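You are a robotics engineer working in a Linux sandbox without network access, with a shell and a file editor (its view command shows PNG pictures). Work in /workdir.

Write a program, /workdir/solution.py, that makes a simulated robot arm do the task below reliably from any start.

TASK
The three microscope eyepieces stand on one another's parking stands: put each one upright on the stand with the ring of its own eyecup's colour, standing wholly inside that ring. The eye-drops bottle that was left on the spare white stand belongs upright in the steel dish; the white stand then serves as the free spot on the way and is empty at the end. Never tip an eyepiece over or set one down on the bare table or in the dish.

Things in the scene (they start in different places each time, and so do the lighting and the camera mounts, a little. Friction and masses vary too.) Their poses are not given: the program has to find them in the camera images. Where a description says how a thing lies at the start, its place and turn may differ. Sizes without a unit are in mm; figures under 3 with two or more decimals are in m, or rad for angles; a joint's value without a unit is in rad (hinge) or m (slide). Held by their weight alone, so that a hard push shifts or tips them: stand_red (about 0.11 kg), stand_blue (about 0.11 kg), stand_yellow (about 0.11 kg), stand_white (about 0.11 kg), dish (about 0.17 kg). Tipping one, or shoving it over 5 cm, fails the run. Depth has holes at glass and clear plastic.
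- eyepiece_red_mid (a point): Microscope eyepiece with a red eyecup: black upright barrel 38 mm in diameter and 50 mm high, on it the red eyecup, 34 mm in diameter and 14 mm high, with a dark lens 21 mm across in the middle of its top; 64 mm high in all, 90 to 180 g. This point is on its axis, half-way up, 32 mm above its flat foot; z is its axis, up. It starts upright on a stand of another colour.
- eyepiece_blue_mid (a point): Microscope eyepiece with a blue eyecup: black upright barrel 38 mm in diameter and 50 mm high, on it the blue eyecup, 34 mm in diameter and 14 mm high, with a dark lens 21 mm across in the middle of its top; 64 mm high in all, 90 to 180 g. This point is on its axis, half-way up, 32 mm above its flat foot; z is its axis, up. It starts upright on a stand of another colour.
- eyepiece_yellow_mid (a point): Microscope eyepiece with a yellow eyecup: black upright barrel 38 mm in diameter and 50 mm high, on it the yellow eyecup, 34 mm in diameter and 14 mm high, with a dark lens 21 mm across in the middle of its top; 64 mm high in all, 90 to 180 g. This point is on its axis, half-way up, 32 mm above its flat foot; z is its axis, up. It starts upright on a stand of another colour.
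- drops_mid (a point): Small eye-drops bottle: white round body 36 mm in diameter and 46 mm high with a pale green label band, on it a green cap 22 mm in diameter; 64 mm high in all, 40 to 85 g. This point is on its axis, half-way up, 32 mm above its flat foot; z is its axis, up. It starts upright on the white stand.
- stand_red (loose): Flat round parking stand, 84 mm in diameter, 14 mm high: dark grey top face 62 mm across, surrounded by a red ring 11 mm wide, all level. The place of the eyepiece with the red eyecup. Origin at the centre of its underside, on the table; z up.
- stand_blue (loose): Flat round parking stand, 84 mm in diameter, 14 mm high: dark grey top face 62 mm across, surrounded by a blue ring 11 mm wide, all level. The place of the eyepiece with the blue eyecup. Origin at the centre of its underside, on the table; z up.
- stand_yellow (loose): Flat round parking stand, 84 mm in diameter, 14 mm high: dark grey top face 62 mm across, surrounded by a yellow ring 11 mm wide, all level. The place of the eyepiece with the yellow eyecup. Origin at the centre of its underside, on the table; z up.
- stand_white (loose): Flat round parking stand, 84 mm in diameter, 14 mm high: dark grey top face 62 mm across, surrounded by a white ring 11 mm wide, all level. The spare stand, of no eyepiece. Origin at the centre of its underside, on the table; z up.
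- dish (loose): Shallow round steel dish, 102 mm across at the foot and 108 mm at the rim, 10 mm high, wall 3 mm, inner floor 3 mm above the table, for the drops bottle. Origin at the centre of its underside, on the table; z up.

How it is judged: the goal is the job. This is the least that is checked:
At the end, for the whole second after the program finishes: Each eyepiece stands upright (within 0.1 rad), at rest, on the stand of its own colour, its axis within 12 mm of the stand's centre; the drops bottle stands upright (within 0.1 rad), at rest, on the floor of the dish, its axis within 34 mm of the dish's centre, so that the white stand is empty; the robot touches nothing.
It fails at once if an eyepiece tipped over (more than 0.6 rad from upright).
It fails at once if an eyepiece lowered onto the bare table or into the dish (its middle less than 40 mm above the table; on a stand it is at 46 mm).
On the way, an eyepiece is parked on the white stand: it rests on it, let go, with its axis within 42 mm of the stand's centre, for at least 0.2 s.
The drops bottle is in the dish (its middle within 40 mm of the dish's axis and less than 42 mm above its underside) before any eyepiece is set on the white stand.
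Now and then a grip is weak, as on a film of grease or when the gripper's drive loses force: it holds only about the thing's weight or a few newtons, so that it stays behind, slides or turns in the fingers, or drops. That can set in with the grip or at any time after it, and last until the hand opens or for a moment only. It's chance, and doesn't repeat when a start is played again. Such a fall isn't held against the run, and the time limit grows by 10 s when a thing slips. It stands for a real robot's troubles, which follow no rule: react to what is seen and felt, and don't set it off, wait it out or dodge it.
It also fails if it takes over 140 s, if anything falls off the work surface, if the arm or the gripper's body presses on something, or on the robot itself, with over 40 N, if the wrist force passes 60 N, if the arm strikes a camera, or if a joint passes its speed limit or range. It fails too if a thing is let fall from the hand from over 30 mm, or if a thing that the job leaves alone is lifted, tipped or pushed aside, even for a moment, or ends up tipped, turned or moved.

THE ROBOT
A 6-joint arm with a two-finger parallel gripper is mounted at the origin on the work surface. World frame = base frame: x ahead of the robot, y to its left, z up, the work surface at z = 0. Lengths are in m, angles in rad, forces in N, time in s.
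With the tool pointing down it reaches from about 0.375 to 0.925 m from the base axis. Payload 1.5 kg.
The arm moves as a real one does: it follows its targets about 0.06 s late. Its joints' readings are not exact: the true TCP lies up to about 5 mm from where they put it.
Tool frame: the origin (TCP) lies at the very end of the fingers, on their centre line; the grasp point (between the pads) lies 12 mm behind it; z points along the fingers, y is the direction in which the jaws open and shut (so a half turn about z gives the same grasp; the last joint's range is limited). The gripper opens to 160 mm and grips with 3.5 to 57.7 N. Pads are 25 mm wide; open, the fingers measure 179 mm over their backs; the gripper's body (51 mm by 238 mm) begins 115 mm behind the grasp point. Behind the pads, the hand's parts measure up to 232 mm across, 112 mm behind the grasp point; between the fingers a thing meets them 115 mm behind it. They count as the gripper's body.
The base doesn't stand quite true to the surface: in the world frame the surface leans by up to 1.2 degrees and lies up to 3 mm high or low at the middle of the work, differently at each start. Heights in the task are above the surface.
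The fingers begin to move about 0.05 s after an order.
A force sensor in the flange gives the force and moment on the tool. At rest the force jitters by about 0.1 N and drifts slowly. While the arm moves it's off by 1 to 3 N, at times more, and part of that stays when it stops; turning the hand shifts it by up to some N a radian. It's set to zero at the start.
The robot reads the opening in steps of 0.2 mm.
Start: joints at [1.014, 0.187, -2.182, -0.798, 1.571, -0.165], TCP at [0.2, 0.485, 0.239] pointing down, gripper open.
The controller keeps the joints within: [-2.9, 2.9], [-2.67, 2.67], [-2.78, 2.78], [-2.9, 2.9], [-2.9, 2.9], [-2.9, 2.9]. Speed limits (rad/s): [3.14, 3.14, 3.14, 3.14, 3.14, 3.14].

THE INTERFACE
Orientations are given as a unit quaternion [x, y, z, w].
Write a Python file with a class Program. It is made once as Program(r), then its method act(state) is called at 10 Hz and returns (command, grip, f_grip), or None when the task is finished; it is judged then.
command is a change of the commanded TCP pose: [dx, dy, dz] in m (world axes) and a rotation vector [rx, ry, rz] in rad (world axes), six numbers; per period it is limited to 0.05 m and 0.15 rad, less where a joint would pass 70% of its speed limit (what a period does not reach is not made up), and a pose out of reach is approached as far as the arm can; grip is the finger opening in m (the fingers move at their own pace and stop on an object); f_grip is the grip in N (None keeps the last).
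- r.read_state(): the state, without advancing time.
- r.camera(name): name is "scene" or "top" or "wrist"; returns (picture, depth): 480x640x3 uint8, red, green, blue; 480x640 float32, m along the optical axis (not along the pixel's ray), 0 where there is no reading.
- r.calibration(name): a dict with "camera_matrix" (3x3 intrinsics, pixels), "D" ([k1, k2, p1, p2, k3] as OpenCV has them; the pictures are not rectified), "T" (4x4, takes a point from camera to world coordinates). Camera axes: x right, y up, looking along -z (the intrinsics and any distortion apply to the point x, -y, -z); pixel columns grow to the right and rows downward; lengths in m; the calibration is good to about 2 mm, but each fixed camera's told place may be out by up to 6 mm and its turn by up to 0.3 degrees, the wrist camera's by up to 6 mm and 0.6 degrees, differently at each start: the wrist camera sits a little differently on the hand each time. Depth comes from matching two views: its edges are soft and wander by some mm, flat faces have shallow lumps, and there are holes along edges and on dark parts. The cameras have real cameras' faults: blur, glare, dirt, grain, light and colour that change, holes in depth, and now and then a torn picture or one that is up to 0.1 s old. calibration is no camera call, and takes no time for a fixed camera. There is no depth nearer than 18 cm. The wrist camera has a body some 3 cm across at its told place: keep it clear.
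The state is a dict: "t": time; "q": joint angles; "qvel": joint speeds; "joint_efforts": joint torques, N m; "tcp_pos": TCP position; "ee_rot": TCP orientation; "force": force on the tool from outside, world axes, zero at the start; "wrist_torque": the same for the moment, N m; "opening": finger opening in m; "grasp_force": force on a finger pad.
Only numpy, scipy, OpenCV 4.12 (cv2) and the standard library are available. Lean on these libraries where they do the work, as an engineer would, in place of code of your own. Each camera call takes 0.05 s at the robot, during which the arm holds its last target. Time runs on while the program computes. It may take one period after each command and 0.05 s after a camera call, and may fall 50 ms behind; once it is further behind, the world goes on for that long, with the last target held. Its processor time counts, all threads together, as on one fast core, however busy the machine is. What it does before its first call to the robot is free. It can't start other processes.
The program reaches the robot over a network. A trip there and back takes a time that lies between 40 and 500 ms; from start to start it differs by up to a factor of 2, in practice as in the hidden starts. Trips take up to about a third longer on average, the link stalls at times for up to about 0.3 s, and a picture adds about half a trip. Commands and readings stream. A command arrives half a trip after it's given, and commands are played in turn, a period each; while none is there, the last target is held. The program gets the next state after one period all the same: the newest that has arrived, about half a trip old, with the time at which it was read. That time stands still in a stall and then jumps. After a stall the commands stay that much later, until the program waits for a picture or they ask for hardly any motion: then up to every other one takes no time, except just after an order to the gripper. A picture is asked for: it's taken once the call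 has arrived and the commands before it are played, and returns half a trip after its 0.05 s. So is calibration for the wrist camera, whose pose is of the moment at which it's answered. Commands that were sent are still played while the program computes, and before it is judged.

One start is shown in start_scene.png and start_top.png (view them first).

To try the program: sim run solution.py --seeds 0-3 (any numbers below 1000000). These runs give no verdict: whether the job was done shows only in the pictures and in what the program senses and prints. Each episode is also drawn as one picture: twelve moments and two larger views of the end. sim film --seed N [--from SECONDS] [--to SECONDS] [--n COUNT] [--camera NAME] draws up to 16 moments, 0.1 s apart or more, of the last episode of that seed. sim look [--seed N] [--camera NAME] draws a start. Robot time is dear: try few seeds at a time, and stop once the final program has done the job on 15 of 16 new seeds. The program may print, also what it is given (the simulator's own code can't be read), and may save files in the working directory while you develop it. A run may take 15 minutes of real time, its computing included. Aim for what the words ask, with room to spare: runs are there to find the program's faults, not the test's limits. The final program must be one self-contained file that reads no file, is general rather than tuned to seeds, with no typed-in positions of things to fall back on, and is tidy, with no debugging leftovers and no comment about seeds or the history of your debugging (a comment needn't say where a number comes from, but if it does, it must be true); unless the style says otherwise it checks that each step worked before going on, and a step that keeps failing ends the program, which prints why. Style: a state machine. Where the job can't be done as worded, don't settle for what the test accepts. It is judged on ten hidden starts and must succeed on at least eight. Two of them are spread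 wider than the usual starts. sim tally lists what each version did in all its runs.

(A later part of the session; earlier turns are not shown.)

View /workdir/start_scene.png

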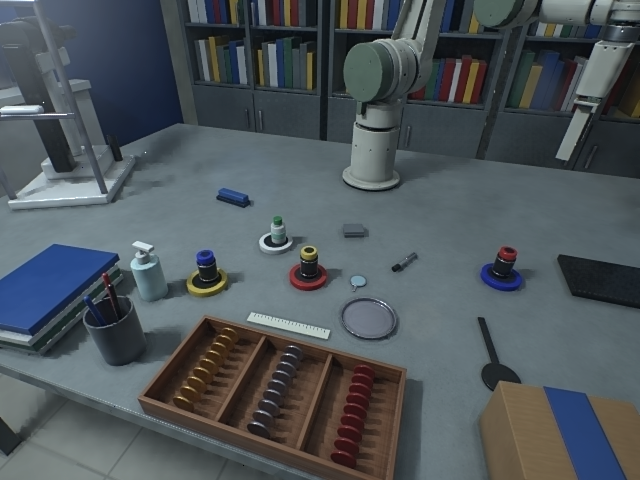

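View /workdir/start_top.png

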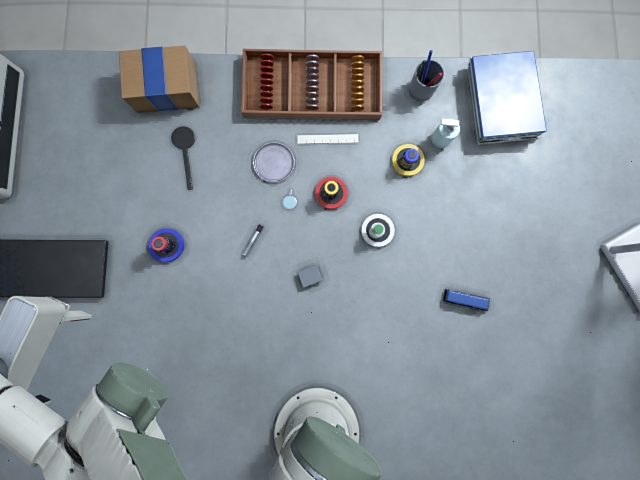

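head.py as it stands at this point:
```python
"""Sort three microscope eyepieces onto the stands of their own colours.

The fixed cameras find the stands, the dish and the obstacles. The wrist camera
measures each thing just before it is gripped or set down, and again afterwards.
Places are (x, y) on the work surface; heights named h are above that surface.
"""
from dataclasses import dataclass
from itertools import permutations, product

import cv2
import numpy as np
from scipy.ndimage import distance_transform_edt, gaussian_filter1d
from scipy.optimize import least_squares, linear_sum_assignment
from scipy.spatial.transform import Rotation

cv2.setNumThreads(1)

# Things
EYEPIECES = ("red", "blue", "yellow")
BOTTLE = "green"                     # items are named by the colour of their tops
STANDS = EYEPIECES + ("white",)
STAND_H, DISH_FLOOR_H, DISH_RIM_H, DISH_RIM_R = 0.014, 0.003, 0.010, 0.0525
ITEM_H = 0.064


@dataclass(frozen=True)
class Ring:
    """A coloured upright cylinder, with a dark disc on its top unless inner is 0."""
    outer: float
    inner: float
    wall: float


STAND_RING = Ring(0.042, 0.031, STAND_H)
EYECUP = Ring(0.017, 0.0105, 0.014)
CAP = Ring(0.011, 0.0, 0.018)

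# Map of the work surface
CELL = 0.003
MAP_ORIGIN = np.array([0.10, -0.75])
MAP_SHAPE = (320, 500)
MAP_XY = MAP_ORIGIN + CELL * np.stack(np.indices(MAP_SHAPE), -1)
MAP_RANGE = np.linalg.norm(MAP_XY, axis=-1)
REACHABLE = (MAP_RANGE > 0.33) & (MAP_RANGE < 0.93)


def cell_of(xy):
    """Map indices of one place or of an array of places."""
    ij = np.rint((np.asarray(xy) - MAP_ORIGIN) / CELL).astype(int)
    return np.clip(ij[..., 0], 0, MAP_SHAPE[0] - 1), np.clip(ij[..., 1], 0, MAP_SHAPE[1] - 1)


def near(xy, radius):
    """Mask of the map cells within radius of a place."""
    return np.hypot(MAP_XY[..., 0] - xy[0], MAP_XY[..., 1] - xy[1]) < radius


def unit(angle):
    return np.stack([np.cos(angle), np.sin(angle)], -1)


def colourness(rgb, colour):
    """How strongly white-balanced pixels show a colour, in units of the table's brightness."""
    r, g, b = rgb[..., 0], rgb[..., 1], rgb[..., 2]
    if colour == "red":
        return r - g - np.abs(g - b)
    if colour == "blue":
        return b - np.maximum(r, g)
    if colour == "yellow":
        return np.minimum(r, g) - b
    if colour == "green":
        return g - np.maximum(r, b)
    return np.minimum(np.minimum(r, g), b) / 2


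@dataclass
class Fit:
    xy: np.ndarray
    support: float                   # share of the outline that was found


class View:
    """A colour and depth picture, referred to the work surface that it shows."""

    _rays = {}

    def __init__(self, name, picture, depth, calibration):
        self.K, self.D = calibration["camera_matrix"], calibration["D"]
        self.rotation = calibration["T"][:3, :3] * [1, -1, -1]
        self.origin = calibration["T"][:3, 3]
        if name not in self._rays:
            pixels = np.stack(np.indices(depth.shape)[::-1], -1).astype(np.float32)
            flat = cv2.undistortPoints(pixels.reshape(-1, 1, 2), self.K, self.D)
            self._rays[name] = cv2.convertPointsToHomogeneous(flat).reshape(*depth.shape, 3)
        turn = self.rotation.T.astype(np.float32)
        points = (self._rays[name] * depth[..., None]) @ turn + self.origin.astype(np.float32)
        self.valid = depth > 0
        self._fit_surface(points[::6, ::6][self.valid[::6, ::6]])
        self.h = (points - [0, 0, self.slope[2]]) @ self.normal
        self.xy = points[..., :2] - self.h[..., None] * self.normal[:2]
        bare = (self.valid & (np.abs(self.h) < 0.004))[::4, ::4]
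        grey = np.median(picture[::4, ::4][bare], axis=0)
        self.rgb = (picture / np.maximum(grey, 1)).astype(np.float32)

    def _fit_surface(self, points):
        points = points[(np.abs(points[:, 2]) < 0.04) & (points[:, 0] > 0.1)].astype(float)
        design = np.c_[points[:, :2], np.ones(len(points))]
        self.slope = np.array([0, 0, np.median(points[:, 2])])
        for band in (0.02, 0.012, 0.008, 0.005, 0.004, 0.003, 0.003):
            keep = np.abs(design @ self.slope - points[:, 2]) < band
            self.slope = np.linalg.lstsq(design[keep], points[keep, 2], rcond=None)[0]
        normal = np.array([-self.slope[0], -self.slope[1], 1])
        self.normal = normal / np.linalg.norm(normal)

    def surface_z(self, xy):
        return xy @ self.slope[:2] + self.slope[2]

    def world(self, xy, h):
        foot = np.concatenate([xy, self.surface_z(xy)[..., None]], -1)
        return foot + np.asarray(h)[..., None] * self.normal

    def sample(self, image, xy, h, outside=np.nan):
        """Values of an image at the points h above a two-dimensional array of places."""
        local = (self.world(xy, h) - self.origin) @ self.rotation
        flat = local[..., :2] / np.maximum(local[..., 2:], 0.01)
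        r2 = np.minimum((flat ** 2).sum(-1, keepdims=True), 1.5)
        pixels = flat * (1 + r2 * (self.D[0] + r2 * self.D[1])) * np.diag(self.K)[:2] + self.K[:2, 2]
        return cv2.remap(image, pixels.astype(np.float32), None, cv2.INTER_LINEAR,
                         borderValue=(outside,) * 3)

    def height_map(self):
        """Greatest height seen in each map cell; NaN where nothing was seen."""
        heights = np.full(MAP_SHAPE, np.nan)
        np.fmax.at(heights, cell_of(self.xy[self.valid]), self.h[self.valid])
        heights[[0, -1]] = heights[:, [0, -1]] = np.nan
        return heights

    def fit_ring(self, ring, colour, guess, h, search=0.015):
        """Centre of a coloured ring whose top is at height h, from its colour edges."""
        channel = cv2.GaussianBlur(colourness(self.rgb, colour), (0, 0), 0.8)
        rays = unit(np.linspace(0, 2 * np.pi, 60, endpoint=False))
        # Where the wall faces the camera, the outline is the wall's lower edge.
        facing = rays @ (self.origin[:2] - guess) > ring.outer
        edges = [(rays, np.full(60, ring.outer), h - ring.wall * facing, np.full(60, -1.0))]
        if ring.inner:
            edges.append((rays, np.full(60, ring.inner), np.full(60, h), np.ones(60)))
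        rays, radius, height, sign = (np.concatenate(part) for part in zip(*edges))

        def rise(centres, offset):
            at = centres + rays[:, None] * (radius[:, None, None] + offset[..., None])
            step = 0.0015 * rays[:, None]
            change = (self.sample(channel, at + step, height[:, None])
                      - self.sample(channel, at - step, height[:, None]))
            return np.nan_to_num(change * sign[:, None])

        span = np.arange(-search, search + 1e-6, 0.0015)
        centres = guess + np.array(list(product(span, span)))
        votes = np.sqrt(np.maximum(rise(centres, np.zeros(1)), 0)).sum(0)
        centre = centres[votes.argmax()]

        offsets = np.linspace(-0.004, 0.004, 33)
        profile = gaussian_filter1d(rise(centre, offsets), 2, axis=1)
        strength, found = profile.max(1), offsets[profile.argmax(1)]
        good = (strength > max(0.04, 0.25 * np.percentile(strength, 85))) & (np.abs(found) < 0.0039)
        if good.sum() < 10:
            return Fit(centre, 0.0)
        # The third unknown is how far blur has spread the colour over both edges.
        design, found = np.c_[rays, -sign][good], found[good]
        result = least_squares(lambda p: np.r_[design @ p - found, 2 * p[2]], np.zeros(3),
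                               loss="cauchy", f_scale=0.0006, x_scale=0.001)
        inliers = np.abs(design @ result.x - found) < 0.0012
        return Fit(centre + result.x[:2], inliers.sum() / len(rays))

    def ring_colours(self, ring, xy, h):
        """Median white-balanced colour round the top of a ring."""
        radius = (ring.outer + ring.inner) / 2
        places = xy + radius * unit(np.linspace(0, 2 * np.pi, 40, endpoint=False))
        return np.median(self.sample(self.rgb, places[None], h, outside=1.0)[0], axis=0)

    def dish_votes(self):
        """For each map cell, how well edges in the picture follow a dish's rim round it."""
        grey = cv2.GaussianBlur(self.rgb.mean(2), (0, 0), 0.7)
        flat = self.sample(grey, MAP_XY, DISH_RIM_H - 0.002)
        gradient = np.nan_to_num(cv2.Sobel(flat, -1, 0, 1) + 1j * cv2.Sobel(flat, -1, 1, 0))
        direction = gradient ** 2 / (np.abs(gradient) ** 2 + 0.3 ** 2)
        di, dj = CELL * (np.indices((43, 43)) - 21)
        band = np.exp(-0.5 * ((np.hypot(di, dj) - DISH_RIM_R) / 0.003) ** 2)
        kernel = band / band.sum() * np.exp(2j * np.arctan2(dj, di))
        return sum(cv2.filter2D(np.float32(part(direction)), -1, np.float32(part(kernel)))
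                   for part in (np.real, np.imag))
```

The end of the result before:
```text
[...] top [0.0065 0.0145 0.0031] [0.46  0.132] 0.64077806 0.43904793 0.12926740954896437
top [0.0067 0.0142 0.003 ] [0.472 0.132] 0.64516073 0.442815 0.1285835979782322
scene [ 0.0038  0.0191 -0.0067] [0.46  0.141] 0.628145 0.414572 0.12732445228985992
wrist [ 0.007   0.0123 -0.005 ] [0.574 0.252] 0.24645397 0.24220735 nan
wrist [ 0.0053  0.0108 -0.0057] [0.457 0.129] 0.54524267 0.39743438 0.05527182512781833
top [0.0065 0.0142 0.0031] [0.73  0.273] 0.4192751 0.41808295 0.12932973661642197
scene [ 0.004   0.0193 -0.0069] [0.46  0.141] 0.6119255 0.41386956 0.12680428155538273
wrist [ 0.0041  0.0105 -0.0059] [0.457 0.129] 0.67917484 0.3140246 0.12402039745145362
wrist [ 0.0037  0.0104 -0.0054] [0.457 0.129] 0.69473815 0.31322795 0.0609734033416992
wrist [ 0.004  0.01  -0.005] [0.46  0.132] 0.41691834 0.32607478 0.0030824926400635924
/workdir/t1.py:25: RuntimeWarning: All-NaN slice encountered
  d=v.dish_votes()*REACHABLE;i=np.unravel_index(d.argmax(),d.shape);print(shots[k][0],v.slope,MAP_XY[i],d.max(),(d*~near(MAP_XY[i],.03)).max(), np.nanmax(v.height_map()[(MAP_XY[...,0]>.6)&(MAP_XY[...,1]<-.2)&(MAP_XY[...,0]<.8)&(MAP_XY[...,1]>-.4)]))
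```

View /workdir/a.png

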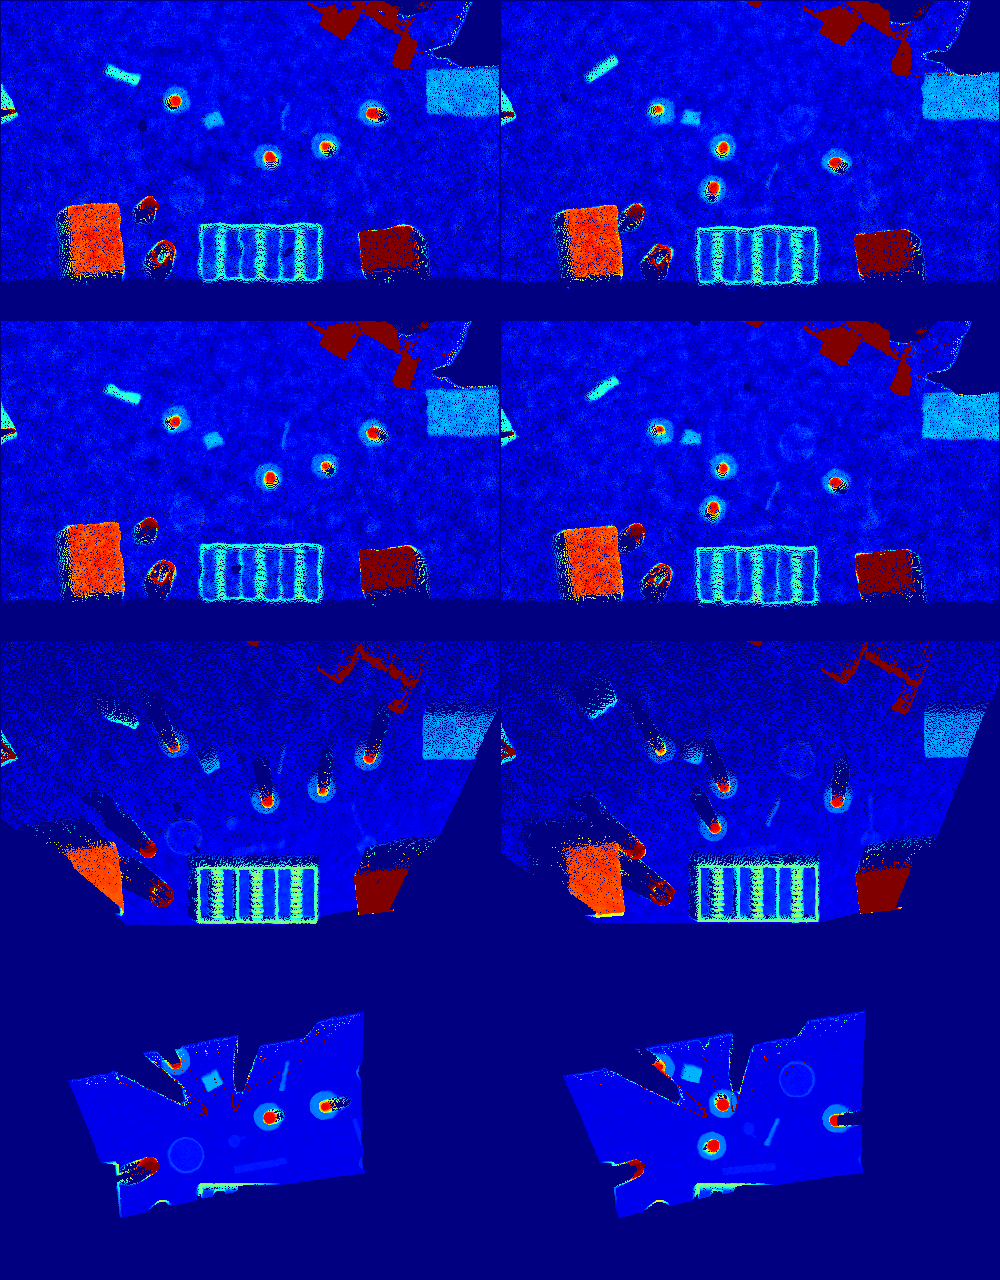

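```bash
cd /workdir; python3 - <<'E'
s=open('head.py').read()
s=s.replace('''        channel = cv2.GaussianBlur(colourness(self.rgb, colour), (0, 0), 0.8)
''','''        channel = self.channel(colour)
''')
s=s.replace('''    def fit_ring(self''','''    def channel(self, colour):
        return cv2.GaussianBlur(np.maximum(colourness(self.rgb, colour), 0), (0, 0), 0.8)

    def fit_ring(self''')
s=s.replace('''    def ring_colours(self, ring, xy, h):
        """Median white-balanced colour round the top of a ring."""
        radius = (ring.outer + ring.inner) / 2
        places = xy + radius * unit(np.linspace(0, 2 * np.pi, 40, endpoint=False))
        return np.median(self.sample(self.rgb, places[None], h, outside=1.0)[0], axis=0)
''','''    def ring_colour(self, ring, colour, xy, h):
        """Mean strength of a colour round the top of a ring."""
        places = xy + (ring.outer + ring.inner) / 2 * CIRCLE
        rgb = self.sample(self.rgb, places[None], h, outside=0.0)[0]
        return np.maximum(colourness(rgb, colour), 0).mean()

    def top_height(self, xy, radius):
        """Height of the highest flat part within radius of a place."""
        inside = self.valid & (np.abs(self.xy - xy) < radius).all(-1) & (self.h < 0.1)
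        return np.percentile(self.h[inside], 70) if inside.sum() > 20 else 0.0
''')
s=s.replace('''def colourness(''','''CIRCLE = unit(np.linspace(0, 2 * np.pi, 60, endpoint=False))


def colourness(''')
s=s.replace("rays = unit(np.linspace(0, 2 * np.pi, 60, endpoint=False))","rays = CIRCLE")
open('head.py','w').write(s)
E
cat > tail.py <<'E'


class StepFailed(Exception):
    """A step did not do what it should; the message says why."""


@dataclass
class Site:
    """A stand or the dish."""
    xy: np.ndarray
    floor: float


@dataclass
class Item:
    """An eyepiece or the bottle, as last seen standing."""
    name: str
    xy: np.ndarray
    floor: float
    site: str
    centred: bool = False

    @property
    def top(self):
        return CAP if self.name == BOTTLE else EYECUP

    @property
    def width(self):
        return 0.036 if self.name == BOTTLE else 0.038


def peaks(score, count, spacing):
    """The places of the highest values of a map, at least spacing apart."""
    score, places = score.copy(), []
    while len(places) < count and score.max() > 0:
        places.append(MAP_XY[np.unravel_index(score.argmax(), MAP_SHAPE)])
        score[near(places[-1], spacing)] = 0
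    return places


def distance_to(mask):
    return distance_transform_edt(~mask) * CELL if mask.any() else np.ones(MAP_SHAPE)


class Bench:
    """What is known about the work surface and the things on it."""

    def __init__(self, top, scene):
        self.slope = top.slope
        heights = cv2.medianBlur(np.nan_to_num(top.height_map()).astype(np.float32), 3)
        heights[distance_to(heights > ARM_ABOVE) < 0.03] = 0
        posts = self._find_posts(heights)
        self.sites, self.items = {}, {}
        self._find_stands(posts, top, scene)
        for site in self.sites.values():
            heights[near(site.xy, 0.055)] = 0
        self.clutter = heights
        self.dish_guesses = self._find_dish(top, scene)

    @staticmethod
    def _find_posts(heights):
        """Places where something slim and as high as an item on a stand is standing."""
        di, dj = CELL * (np.indices((41, 41)) - 20)
        radius = np.hypot(di, dj)
        core, around = radius < 0.015, (radius > 0.045) & (radius < 0.06)
        kernel = core / core.sum() - 2 * around / around.sum()
        score = cv2.filter2D(np.minimum(heights, 0.08), -1, kernel.astype(np.float32)) - 0.02
        score[~REACHABLE | (distance_to(heights > 0.1) < 0.04)] = 0
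        return peaks(score, 7, 0.07)

    def _find_stands(self, posts, top, scene):
        if len(posts) < len(STANDS):
            raise StepFailed(f"only {len(posts)} standing items seen")
        fits = [[top.fit_ring(STAND_RING, colour, xy, STAND_H) for xy in posts] for colour in STANDS]
        score = np.array([[fit.support * self._ring_score(top, colour, fit.xy) for fit in row]
                          for colour, row in zip(STANDS, fits)])
        for row, column in zip(*linear_sum_assignment(np.log(score + 1e-3), maximize=True)):
            if score[row, column] < 0.02:
                raise StepFailed(f"the {STANDS[row]} stand is not seen")
            self.sites[STANDS[row]] = Site(fits[row][column].xy, STAND_H)

        def evidence(name, stand):
            total = 0
            for view in (top, scene):
                fit = view.fit_ring(EYECUP, name, self.sites[stand].xy, STAND_H + ITEM_H, 0.018)
                total += fit.support * view.ring_colour(EYECUP, name, fit.xy, STAND_H + ITEM_H)
            return total

        mixed = [order for order in permutations(EYEPIECES) if all(map(str.__ne__, order, EYEPIECES))]
        order = max(mixed, key=lambda names: sum(map(evidence, names, EYEPIECES)))
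        for name, stand in zip(order + (BOTTLE,), STANDS):
            self.items[name] = Item(name, self.sites[stand].xy, STAND_H, stand)

    @staticmethod
    def _ring_score(view, colour, xy):
        strength = {c: view.ring_colour(STAND_RING, c, xy, STAND_H) for c in STANDS}
        if colour == "white":
            return max(strength[colour] - max(strength[c] for c in EYEPIECES), 0)
        return strength[colour]

    def _find_dish(self, top, scene):
        """Likely places of the dish, best first."""
        votes = top.dish_votes() + cv2.dilate(scene.dish_votes(), np.ones((7, 7)))
        votes[~REACHABLE | (distance_to(self.clutter > 0.02) < 0.04)] = 0
        for site in self.sites.values():
            votes[near(site.xy, 0.085)] = 0
        return peaks(votes, 4, 0.05)

    def z(self, xy, h):
        return xy @ self.slope[:2] + self.slope[2] + h

    def occupant(self, site):
        return next((item for item in self.items.values() if item.site == site), None)

    def heights(self, without):
        """Height map of everything but one item."""
        heights = self.clutter.copy()
        for site in self.sites.values():
            heights[near(site.xy, 0.045)] = STAND_H
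        for item in self.items.values():
            if item is not without:
                heights[near(item.xy, 0.022)] = item.floor + ITEM_H
        return heights

    def free_yaw(self, xy, h, item):
        """The turn of the hand, as near to radial as may be, that leaves it room at a place."""
        heights = self.heights(item)
        yaws = np.arctan2(xy[1], xy[0]) + np.radians([0, 15, -15, 30, -30, 45, -45, 60, -60, 75, -75, 90])
        jaw_axes = unit(yaws + np.pi / 2)[:, None]
        shortage = np.zeros(len(yaws))
        for half_length, radius, above in ((0.045, 0.025, -0.008), (0.12, 0.05, BODY_ABOVE - 0.04)):
            line = xy + jaw_axes * np.linspace(-half_length, half_length, 17)[:, None]
            room = distance_to(heights > h + above)[cell_of(line)].min(1)
            shortage += np.maximum(radius - room, 0)
        return yaws[shortage.argmin()]

    def route(self, start, goal, lowest, item):
        """A smooth path that clears all things reaching up to height lowest, or None.

        With an item in hand, paths over bare table are preferred.
        """
        heights = self.heights(item)
        room = distance_to(heights > lowest - 0.02)
        covered = distance_to(heights > 0.009) < 0.035
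        u = np.linspace(0, 1, 60)[:, None]
        side = unit(np.arctan2(*(goal - start)[::-1]) + np.pi / 2)
        bends = np.array(list(product(np.linspace(-0.3, 0.3, 21), repeat=2)))[:, :, None, None]
        paths = start + u * (goal - start) + 3 * u * (1 - u) * (bends[:, 0] * (1 - u) + bends[:, 1] * u) * side
        steps = np.linalg.norm(np.diff(paths, axis=1), axis=2)
        cells, ranges = cell_of(paths), np.linalg.norm(paths, axis=2)
        ends = ranges[0, [0, -1]]
        allowed = ((room[cells].min(1) > HAND_RADIUS) & (ranges.min(1) >= min(0.4, ends.min() - 0.002))
                   & (ranges.max(1) <= max(0.8, ends.max() + 0.002)))
        weight = 1 + 30 * np.maximum(HAND_RADIUS + 0.03 - room[cells], 0) + (item is not None) * 2 * covered[cells]
        cost = np.where(allowed, (steps * weight[:, 1:]).sum(1), np.inf)
        return paths[cost.argmin()] if allowed.any() else None


def pointing_down(yaw):
    return Rotation.from_euler("xz", [np.pi, yaw])


class Arm:
    """Motion primitives: generators that yield one command a period."""

    def __init__(self, robot):
        self.robot = robot
        self.state = robot.read_state()
        self.opening = OPEN
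        self.adopt_reading()

    def adopt_reading(self):
        self.position = np.array(self.state["tcp_pos"])
        self.rotation = Rotation.from_quat(self.state["ee_rot"])

    @property
    def yaw(self):
        x_axis = self.rotation.apply([1, 0, 0])
        return np.arctan2(x_axis[1], x_axis[0])

    def command(self, position, rotation):
        change = np.r_[position - self.position, (rotation * self.rotation.inv()).as_rotvec()]
        self.position, self.rotation = np.array(position), rotation
        return change, self.opening, GRIP_FORCE

    def hold(self, periods):
        for _ in range(periods):
            yield self.command(self.position, self.rotation)

    def settle(self):
        """Wait until all commands are played and the arm is at rest."""
        yield from self.hold(1)
        self.robot.calibration("wrist")          # answered only after the queued commands
        for _ in range(12):
            yield from self.hold(1)
            if np.abs(self.state["qvel"]).max() < 0.012:
                break

    def follow(self, path, rotation=None, speed=FAST, stop=None):
        """Run along a polyline with a minimum-jerk profile. True unless stop() cut it short."""
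        path = np.vstack([self.position, path])
        along = np.r_[0, np.cumsum(np.linalg.norm(np.diff(path, axis=0), axis=1))]
        first = self.rotation
        turn = np.zeros(3) if rotation is None else (rotation * first.inv()).as_rotvec()
        duration = max(1.875 * along[-1] / speed, np.sqrt(5.8 * along[-1] / ACCELERATION),
                       1.875 * np.linalg.norm(turn) / TURN_SPEED, 2 * PERIOD)
        count = int(np.ceil(duration / PERIOD))
        for u in np.arange(1, count + 1) / count:
            if stop and stop():
                return False
            share = u ** 3 * (10 - 15 * u + 6 * u ** 2)
            position = [np.interp(share * along[-1], along, axis) for axis in path.T]
            yield self.command(position, Rotation.from_rotvec(share * turn) * first)
        return True

    def move(self, xy, z, rotation=None, speed=FAST, stop=None):
        return (yield from self.follow([np.r_[xy, z]], rotation, speed, stop))

    def move_z(self, z, speed=FAST, stop=None):
        return (yield from self.move(self.position[:2], z, None, speed, stop))

    def pushed_up(self, limit):
        """A test for a rise of the upward force from what it is now."""
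        before = self.state["force"][2]
        return lambda: self.state["force"][2] - before > limit

    def touch_down(self, lowest_z):
        """Creep down until something bears the load or lowest_z is reached."""
        touched = self.pushed_up(TOUCH_FORCE)
        while self.position[2] > lowest_z and not touched():
            yield self.command(self.position - [0, 0, CREEP * PERIOD], self.rotation)
        yield from self.settle()

    def set_opening(self, opening):
        """Move the fingers gently and wait until they have stopped."""
        self.opening = self.state["opening"]
        while self.opening != opening:
            step = np.clip(opening - self.opening, -FINGER_STEP, FINGER_STEP)
            blocked = self.state["opening"] - self.opening > 5 * FINGER_STEP
            self.opening = opening if blocked or abs(step) < FINGER_STEP else self.opening + step
            yield from self.hold(1)
        yield from self.settle()
        for _ in range(10):
            before = self.state["opening"]
            yield from self.hold(1)
            if abs(self.state["opening"] - before) < 0.0005:
                break


class Program:
    """The state machine. Each state is a generator that returns the next state."""

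    def __init__(self, robot):
        self.robot = robot
        self.arm = Arm(robot)
        self.bench = None
        self.camera_shift = np.zeros(3)      # correction of the wrist camera's place, tool frame
        self.item = None                     # the item being moved
        self.target = None                   # name of the site it goes to
        self.in_hand = np.zeros(3)           # the middle of its top, tool frame
        self.slide = 0.0                     # how far it has slid down in the fingers
        self.failures = Counter()
        self.commands = self.run()

    def act(self, state):
        self.arm.state = state
        return next(self.commands, None)

    def report(self, text):
        print(f"{self.arm.state['t']:6.1f} s  {text}")

    def run(self):
        state = self.survey
        while state is not None:
            try:
                state = yield from state()
            except StepFailed as failure:
                step = state.__name__
                self.report(f"{step} failed: {failure}")
                key = (step, self.item and self.item.name, self.target)
                self.failures[key] += 1
                if self.failures[key] >= MAX_TRIES:
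                    self.report(f"giving up: {step} failed {MAX_TRIES} times")
                    return
                state = failure.retry_from or state

    # Looking and travelling

    def fixed_view(self, name, count):
        """The median of several pictures, against grain, tears and holes."""
        pictures, depths = map(np.array, zip(*(self.robot.camera(name) for _ in range(count))))
        seen = (depths > 0).sum(0, keepdims=True)
        depth = np.take_along_axis(np.sort(depths, axis=0), np.minimum(count - 1, count - 1 - seen // 2), 0)[0]
        return View(name, np.median(pictures, axis=0), depth, self.robot.calibration(name))

    def wrist_view(self):
        picture, depth = self.robot.camera("wrist")
        calibration = dict(self.robot.calibration("wrist"))
        calibration["T"] = np.array(calibration["T"])
        calibration["T"][:3, 3] += self.arm.rotation.apply(self.camera_shift)
        view = View("wrist", picture, depth, calibration)
        self.bench.slope = view.slope
        return view

    def travel(self, xy, h, yaw, speed=FAST, hanging=None, stop=None):
        """Go to height h over a place, round or else over whatever is in the way."""
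        arm, bench = self.arm, self.bench
        load = None if hanging is None else self.item
        start = arm.position[:2]
        for level in (h, OVER_ALL_H + (hanging or 0)):
            path = bench.route(start, xy, level - (hanging or 0), load)
            if path is not None:
                break
        else:
            raise StepFailed("no free way")
        z = bench.z(path, level)
        if arm.position[2] < z[0] - 0.008:
            yield from arm.move_z(z[0], speed, stop)
        z += (arm.position[2] - z[0]) * np.linspace(1, 0, len(z))
        arrived = yield from arm.follow(np.c_[path, z], pointing_down(yaw), speed, stop)
        if arrived and level != h:
            arrived = yield from arm.move_z(bench.z(xy, h), speed, stop)
        if arrived:
            yield from arm.settle()

    def measure_stand(self, view, name):
        site = self.bench.sites[name]
        fit = view.fit_ring(STAND_RING, name, site.xy, STAND_H, 0.024)
        if fit.support < 0.25:
            raise StepFailed(f"the {name} stand is not seen (support {fit.support:.2f})")
        site.xy = fit.xy
        return site

    def measure_item(self, view, item):
        """Find an item standing near where it is believed to be."""
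        h = item.floor + ITEM_H
        fit = view.fit_ring(item.top, item.name, item.xy, h, 0.027)
        colour = max(EYEPIECES + (BOTTLE,), key=lambda c: view.ring_colour(item.top, c, fit.xy, h))
        top = view.top_height(fit.xy, 0.008)
        if fit.support < 0.35 or colour != item.name or abs(top - h) > 0.005:
            raise StepFailed(f"no {item.name} item stands here (support {fit.support:.2f}, "
                             f"colour {colour}, top at {top * 1000:.0f} mm)", self.search)
        item.xy = fit.xy

    def measure_slide(self, view):
        """How far the item has slid down, from where its top appears in the picture."""
        item, arm = self.item, self.arm
        channel = view.channel(item.name)
        slides = np.arange(-0.006, 0.046, 0.001)
        tops = arm.state["tcp_pos"] + arm.rotation.apply(self.in_hand + np.outer(slides, [0, 0, 1]))
        h = (tops[:, 2] - view.surface_z(tops[:, :2]))[:, None]
        centres = (tops[:, :2] - h * view.normal[:2])[:, None]

        def ring(radius, rays):
            return view.sample(channel, centres + radius * rays, h, outside=0.0).mean(1)

        far = CIRCLE[CIRCLE @ (view.origin[:2] - arm.position[:2]) < 0]
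        score = ring(item.top.outer - 0.0015, far) - ring(item.top.outer + 0.0015, far)
        if item.top.inner:
            score += ring(item.top.inner + 0.0015, CIRCLE) - ring(item.top.inner - 0.0015, CIRCLE)
        return slides[score.argmax()]

    def hand_empty(self):
        return self.arm.state["opening"] < 0.015

    def grip_changed(self):
        return abs(self.arm.state["opening"] - self.item.width) > 0.003

    # States

    def survey(self):
        yield from self.arm.hold(1)
        self.bench = Bench(self.fixed_view("top", 3), self.fixed_view("scene", 3))
        self.report(", ".join(f"{item.name} item on {item.site}" for item in self.bench.items.values()))
        return self.find_dish

    def find_dish(self):
        arm, bench = self.arm, self.bench
        if not bench.dish_guesses:
            raise StepFailed("no place left that looks like the dish")
        xy = bench.dish_guesses[0]
        yield from self.travel(xy, OVER_ALL_H, np.arctan2(xy[1], xy[0]))
        arm.adopt_reading()                  # at the start the arm sags below its commanded pose
        view = self.wrist_view()
        votes = view.dish_votes() * near(xy, 0.03)
        xy = MAP_XY[np.unravel_index(votes.argmax(), MAP_SHAPE)]
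        radius = np.linalg.norm(view.xy - xy, axis=-1)
        rim = view.h[view.valid & (np.abs(radius - DISH_RIM_R) < 0.002)]
        rim = np.median(rim) if rim.size else 0.0
        if votes.max() < 0.3 or not 0.003 < rim < 0.014:
            bench.dish_guesses = bench.dish_guesses[1:] + bench.dish_guesses[:1]
            raise StepFailed(f"no dish here (votes {votes.max():.2f}, rim {rim * 1000:.0f} mm)")
        bench.sites["dish"] = Site(xy, DISH_FLOOR_H)
        self.report(f"dish votes {votes.max():.2f} rim {rim:.4f} {xy} {bench.dish_guesses[0]}")  #DBG
        return self.calibrate

    def calibrate(self):
        """Find the wrist camera's offset: it makes the white stand seem to move as the hand turns."""
        arm, bench = self.arm, self.bench
        site = bench.sites["white"]
        yaw = bench.free_yaw(site.xy, STAND_H + GRIP_H, bench.items[BOTTLE])
        side = 1 if yaw < np.arctan2(site.xy[1], site.xy[0]) else -1
        over, seen, axes = site.xy, [], []
        for turn in (side * np.pi / 2, 0):
            yield from self.travel(over, HOVER_H, yaw + turn)
            seen.append(self.measure_stand(self.wrist_view(), "white").xy)
            axes.append(arm.rotation.as_matrix()[:2, :2])
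        shift = self.camera_shift[:2] + np.linalg.solve(axes[0] - axes[1], seen[1] - seen[0])
        if np.linalg.norm(shift) > 0.016:
            raise StepFailed(f"implausible camera offset of {np.linalg.norm(shift) * 1000:.0f} mm")
        self.camera_shift[:2] = shift
        self.report(f"wrist camera offset {np.round(shift * 1000, 1)} mm")
        return self.choose

    def choose(self):
        """Pick the next move from where everything stands now."""
        bench = self.bench
        bottle = bench.items[BOTTLE]
        astray = [bench.items[name] for name in EYEPIECES
                  if bench.items[name].site != name or not bench.items[name].centred]
        astray.sort(key=lambda item: (item.site is not None, np.linalg.norm(item.xy - self.arm.position[:2])))
        ready = [item for item in astray if bench.occupant(item.name) in (None, item)]
        if bottle.site != "dish" or not bottle.centred:
            self.item, self.target = bottle, "dish"
        elif ready:
            self.item, self.target = ready[0], ready[0].name
        elif astray:
            self.item, self.target = astray[0], "white"
        else:
            self.report("done: every eyepiece is on its own stand and the bottle is in the dish")
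            return None
        yield from ()
        return self.approach

    def approach(self):
        item, bench = self.item, self.bench
        yaw = bench.free_yaw(item.xy, item.floor + GRIP_H, item)
        self.arm.opening = OPEN
        yield from self.travel(item.xy, HOVER_H, yaw)
        view = self.wrist_view()
        self.measure_item(view, item)
        if item.site in STANDS:
            self.measure_stand(view, item.site)
        return self.grasp

    def grasp(self):
        arm, item, bench = self.arm, self.item, self.bench
        axis = item.xy - bench.slope[:2] * (item.floor + ITEM_H / 2)
        yield from arm.move(axis, bench.z(axis, HOVER_H - 0.01))
        free = yield from arm.move_z(bench.z(axis, item.floor + GRIP_H), SLOW, arm.pushed_up(BUMP_FORCE))
        if not free:
            raise StepFailed("the fingers met something on the way down", self.back_off)
        yield from arm.settle()
        off = arm.rotation.inv().apply(np.r_[axis, 0] - arm.state["tcp_pos"])
        self.in_hand = np.array([off[0], 0, GRIP_H - ITEM_H])
        self.slide = 0.0
        yield from arm.set_opening(0.0)
        if self.grip_changed():
            raise StepFailed(f"the fingers closed to {arm.state['opening'] * 1000:.0f} mm", self.back_off)
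        return self.lift

    def back_off(self):
        yield from self.arm.set_opening(OPEN)
        yield from self.arm.move_z(self.bench.z(self.arm.position[:2], HOVER_H))
        return self.approach

    def lift(self):
        arm, item = self.arm, self.item
        yield from arm.move_z(self.bench.z(item.xy, CARRY_H), SLOW, self.grip_changed)
        yield from arm.settle()
        if self.hand_empty():
            raise StepFailed(f"the {item.name} item stayed behind", self.back_off)
        self.slide = self.measure_slide(self.wrist_view())
        self.report(f"slide {self.slide:.4f} open {arm.state['opening']:.4f} f {arm.state['grasp_force']:.1f}")  #DBG
        if self.slide > SLIDE_LIMIT or self.grip_changed() or arm.state["grasp_force"] < GRIP_FORCE / 3:
            raise StepFailed(f"weak grip: the {item.name} item slid {self.slide * 1000:.0f} mm", self.put_back)
        return self.carry

    def put_back(self):
        yield from self.set_down(self.item.floor)
        return self.back_off

    def carry(self):
        arm, item, bench = self.arm, self.item, self.bench
        site = bench.sites[self.target]
        item.site = None
        yaw = bench.free_yaw(site.xy, site.floor + GRIP_H, item)
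        yield from self.travel(site.xy, CARRY_H, yaw, CARRY_SPEED, GRIP_H, self.hand_empty)
        if self.hand_empty():
            item.xy = np.array(arm.state["tcp_pos"][:2])
            raise StepFailed(f"the {item.name} item dropped", self.search)
        return self.place

    def place(self):
        arm, item, bench = self.arm, self.item, self.bench
        site = bench.sites[self.target]
        item.xy, item.floor = site.xy, site.floor
        yield from arm.hold(1)
        view = self.wrist_view()
        if self.target in STANDS:
            self.measure_stand(view, self.target)
        self.slide = self.measure_slide(view)
        self.report(f"slide {self.slide:.4f} open {arm.state['opening']:.4f} f {arm.state['grasp_force']:.1f}")  #DBG
        item.xy = site.xy
        over = site.xy - bench.slope[:2] * site.floor - arm.rotation.apply(self.in_hand)[:2]
        yield from arm.move(over, arm.position[2], speed=SLOW)
        yield from self.set_down(site.floor)
        yield from arm.set_opening(OPEN)
        yield from arm.move_z(bench.z(over, HOVER_H))
        return self.verify

    def set_down(self, floor):
        """Lower the item until it stands on what is under it."""
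        arm = self.arm
        contact_z = self.bench.z(arm.position[:2], floor + GRIP_H)
        above_z = contact_z + max(self.slide, 0) + 0.006
        if arm.position[2] > above_z:
            yield from arm.move_z(above_z, SLOW, arm.pushed_up(BUMP_FORCE))
            yield from arm.settle()
        yield from arm.touch_down(contact_z - 0.003)
        self.report(f"down at {arm.state['tcp_pos'][2]-contact_z:.4f} cmd {arm.position[2]-contact_z:.4f} f {arm.state['force']}")  #DBG

    def verify(self):
        item = self.item
        yield from self.arm.settle()
        view = self.wrist_view()
        self.measure_item(view, item)
        site = self.measure_stand(view, self.target) if self.target in STANDS else self.bench.sites["dish"]
        off = np.linalg.norm(item.xy - site.xy)
        item.site = self.target
        item.centred = off < (STAND_TOLERANCE if self.target in EYEPIECES else LOOSE_TOLERANCE)
        self.report(f"{item.name} item stands on {self.target}, {off * 1000:.1f} mm from the centre")
        if not item.centred:
            raise StepFailed("too far off centre", self.approach)
        return self.choose

    def search(self):
        arm = self.arm
        yield from arm.hold(5)
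        yield from arm.move_z(0.2)
        yield from arm.set_opening(OPEN)
        self.wrist_view()
        return None
E
python3 - <<'E'
s=open('head.py').read()
s=s.replace('''# Map of the work''','''# Hand and motion
PERIOD = 0.1
OPEN, FINGER_STEP, GRIP_FORCE = 0.076, 0.008, 25.0
GRIP_H = 0.018                       # fingertips above an item's foot
CARRY_H, HOVER_H, OVER_ALL_H = 0.088, 0.108, 0.19
HAND_RADIUS = 0.06                   # room kept round the fingers on the way
BODY_ABOVE = 0.124                   # the gripper's wide parts above the fingertips
ARM_ABOVE = 0.2                      # at the start, what is higher than this is the arm
FAST, CARRY_SPEED, SLOW, CREEP = 0.4, 0.22, 0.12, 0.01
ACCELERATION, TURN_SPEED = 0.6, 1.3
TOUCH_FORCE, BUMP_FORCE = 4.0, 9.0

# Checks
SLIDE_LIMIT = 0.006
STAND_TOLERANCE, LOOSE_TOLERANCE = 0.005, 0.018
MAX_TRIES = 4

# Map of the work''').replace("from dataclasses","from collections import Counter\nfrom dataclasses")
open('head.py','w').write(s)
s=open('tail.py').read()
s=s.replace('''the message says why."""
''','''the message says why."""

    def __init__(self, message, retry_from=None):
        super().__init__(message)
        self.retry_from = retry_from
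''')
open('tail.py','w').write(s)
E
cat head.py tail.py > src.py; rm head.py tail.py
cat > devtail.py <<'E'

import pickle, os, time
class Spy:
    def __init__(s,r): s.r=r; s.shots=[]; s.p=None
    def read_state(s): return s.r.read_state()
    def calibration(s,n):
        c=s.r.calibration(n)
        for x in s.shots[::-1]:
            if x[0]==n and x[3] is None: x[3]=c
        return c
    def camera(s,n):
        im,d=s.r.camera(n); s.shots.append([n,im,d,None,s.p.arm.state,s.p.camera_shift.copy()]); return im,d
_P=Program
class Program(_P):
    def __init__(s,r):
        s.spy=Spy(r); s.spy.p=s; s.log=[]; _P.__init__(s,s.spy)
    def act(s,st):
        try: c=_P.act(s,st)
        except Exception:
            import traceback; print(traceback.format_exc()); c=None
        s.log.append((st,s.arm.position.copy(),s.arm.opening))
        if c is None:
            tag='data/r%d_%d.pkl'%(time.time()%1e6,os.getpid()); print(tag)
            pickle.dump((s.spy.shots,s.log),open(tag,'wb'))
        return c
E
cat > mk.sh <<'E'
cat src.py devtail.py $1 > dev.py; grep -v '#DBG' src.py > solution.py
E
cat > t2.py <<'E'
import pickle,glob,time
from src import *
for f in sorted(glob.glob('data/p0*')):
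    shots,log=pickle.load(open(f,'rb'))
    V=[View(n,im,d,c) for n,im,d,c,*_ in shots[:3]]
    t=time.time();b=Bench(V[0],V[2]);print(time.time()-t,b.sites,b.items,b.dish_guesses)
    t=time.time();print(b.free_yaw(b.dish_guesses[0],.021,None),b.route(b.sites['red'].xy,b.sites['yellow'].xy,.1,None)[::10],time.time()-t)
E
python3 t2.py && sh mk.sh && sim run dev.py --seeds 1-2
```

```text
0.7306637763977051 {'red': Site(xy=array([0.43833695, 0.36728893]), floor=0.014), 'blue': Site(xy=array([0.57070668, 0.05515148]), floor=0.014), 'yellow': Site(xy=array([ 0.40047093, -0.22294659]), floor=0.014), 'white': Site(xy=array([0.53656215, 0.22476127]), floor=0.014)} {'yellow': Item(name='yellow', xy=array([0.43833695, 0.36728893]), floor=0.014, site='red', centred=False), 'red': Item(name='red', xy=array([0.57070668, 0.05515148]), floor=0.014, site='blue', centred=False), 'blue': Item(name='blue', xy=array([ 0.40047093, -0.22294659]), floor=0.014, site='yellow', centred=False), 'green': Item(name='green', xy=array([0.53656215, 0.22476127]), floor=0.014, site='white', centred=False)} [array([ 0.694, -0.195]), array([0.838, 0.258]), array([0.889, 0.261]), array([0.238, 0.732])]
-0.5357164529122724 [[ 0.43833695  0.36728893]
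 [ 0.43191898  0.26724901]
 [ 0.42550101  0.16720909]
 [ 0.41908304  0.06716917]
 [ 0.41266507 -0.03287075]
 [ 0.4062471  -0.13291067]] 0.03989458084106445
0.7442457675933838 {'red': Site(xy=array([0.58425826, 0.2595143 ]), floor=0.014), 'blue': Site(xy=array([ 0.6682679 , -0.11391424]), floor=0.014), 'yellow': Site(xy=array([ 0.54200093, -0.08170053]), floor=0.014), 'white': Site(xy=array([ 0.43514194, -0.27059185]), floor=0.014)} {'yellow': Item(name='yellow', xy=array([0.58425826, 0.2595143 ]), floor=0.014, site='red', centred=False), 'red': Item(name='red', xy=array([ 0.6682679 , -0.11391424]), floor=0.014, site='blue', centred=False), 'blue': Item(name='blue', xy=array([ 0.54200093, -0.08170053]), floor=0.014, site='yellow', centred=False), 'green': Item(name='green', xy=array([ 0.43514194, -0.27059185]), floor=0.014, site='white', centred=False)} [array([0.46 , 0.132]), array([0.748, 0.282]), array([0.262, 0.717]), array([0.64 , 0.408])]
0.2794477641263722 [[ 0.58425826  0.2595143 ]
 [ 0.577096    0.20168127]
 [ 0.56993374  0.14384825]
 [ 0.56277148  0.08601523]
 [ 0.55560922  0.02818221]
 [ 0.54844696 -0.02965081]] 0.039417266845703125
seed 1: ran (14.22 s, 1.02 s of it while the program computed)
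  peaks (forces smoothed over 0.04 s; joint_speed as a share of its limit): {'wrist_N': 1.43, 'joint_speed': 0.42}
  printed:
       0.1 s  yellow item on red, red item on blue, blue item on yellow, green item on white
       6.1 s  find_dish failed: no dish here (votes 0.71, rim 3 mm)
       9.0 s  find_dish failed: no dish here (votes 0.23, rim -1 mm)
      10.4 s  find_dish failed: no dish here (votes 0.19, rim -1 mm)
      12.6 s  find_dish failed: no dish here (votes 0.16, rim 0 mm)
      12.6 s  giving up: find_dish failed 4 times
    data/r224961_3435.pkl
seed 2: ran (95.74 s, 2.05 s of it while the program computed)
  peaks (forces smoothed over 0.04 s; joint_speed as a share of its limit): {'wrist_N': 14.33, 'joint_speed': 0.41}
  printed:
       0.1 s  yellow item on red, red item on blue, blue item on yellow, green item on white
       4.0 s  dish votes 0.59 rim 0.0034 [0.457 0.129] [0.46  0.132]
      10.9 s  wrist camera offset [ 5.3 -2.1] mm
      16.3 s  slide 0.0040 open 0.0355 f 25.0
      20.5 s  slide 0.0040 open 0.0355 f 24.9
      23.6 s  down at -0.0002 cmd -0.0020 f [-4.45574368 -1.90520984 13.14659484]
      25.8 s  green item stands on dish, 3.3 mm from the centre
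      32.3 s  lift failed: the yellow item stayed behind
      39.3 s  slide 0.0010 open 0.0375 f 25.0
      45.1 s  slide 0.0000 open 0.0375 f 25.0
      47.8 s  down at -0.0017 cmd -0.0020 f [-2.2085057  -1.61019781  2.45617977]
      49.8 s  yellow item stands on white, 0.6 mm from the centre
      56.7 s  slide 0.0000 open 0.0375 f 24.9
      61.0 s  slide 0.0000 open 0.0375 f 24.9
      63.5 s  down at 0.0005 cmd -0.0020 f [-2.49634917 -2.11742227 10.26312592]
      65.6 s  red item stands on red, 1.9 mm from the centre
      72.8 s  slide 0.0000 open 0.0375 f 24.9
      74.7 s  slide 0.0000 open 0.0375 f 24.9
      77.4 s  down at -0.0005 cmd -0.0030 f [-3.32472524 -0.87739809  8.82857195]
      79.4 s  blue item stands on blue, 2.7 mm from the centre
      86.4 s  slide 0.0010 open 0.0375 f 24.9
      89.1 s  slide 0.0020 open 0.0375 f 24.9
      92.0 s  down at -0.0003 cmd -0.0030 f [-4.41950018 -0.4631681  13.71029037]
      94.0 s  yellow item stands on yellow, 3.1 mm from the centre
      94.0 s  done: every eyepiece is on its own stand and the bottle is in the dish
    data/r225041_3436.pkl
seed 1 drawn, picture: /workdir/pics/film_4_1.png
seed 2 drawn, picture: /workdir/pics/film_4_2.png
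2 run
```

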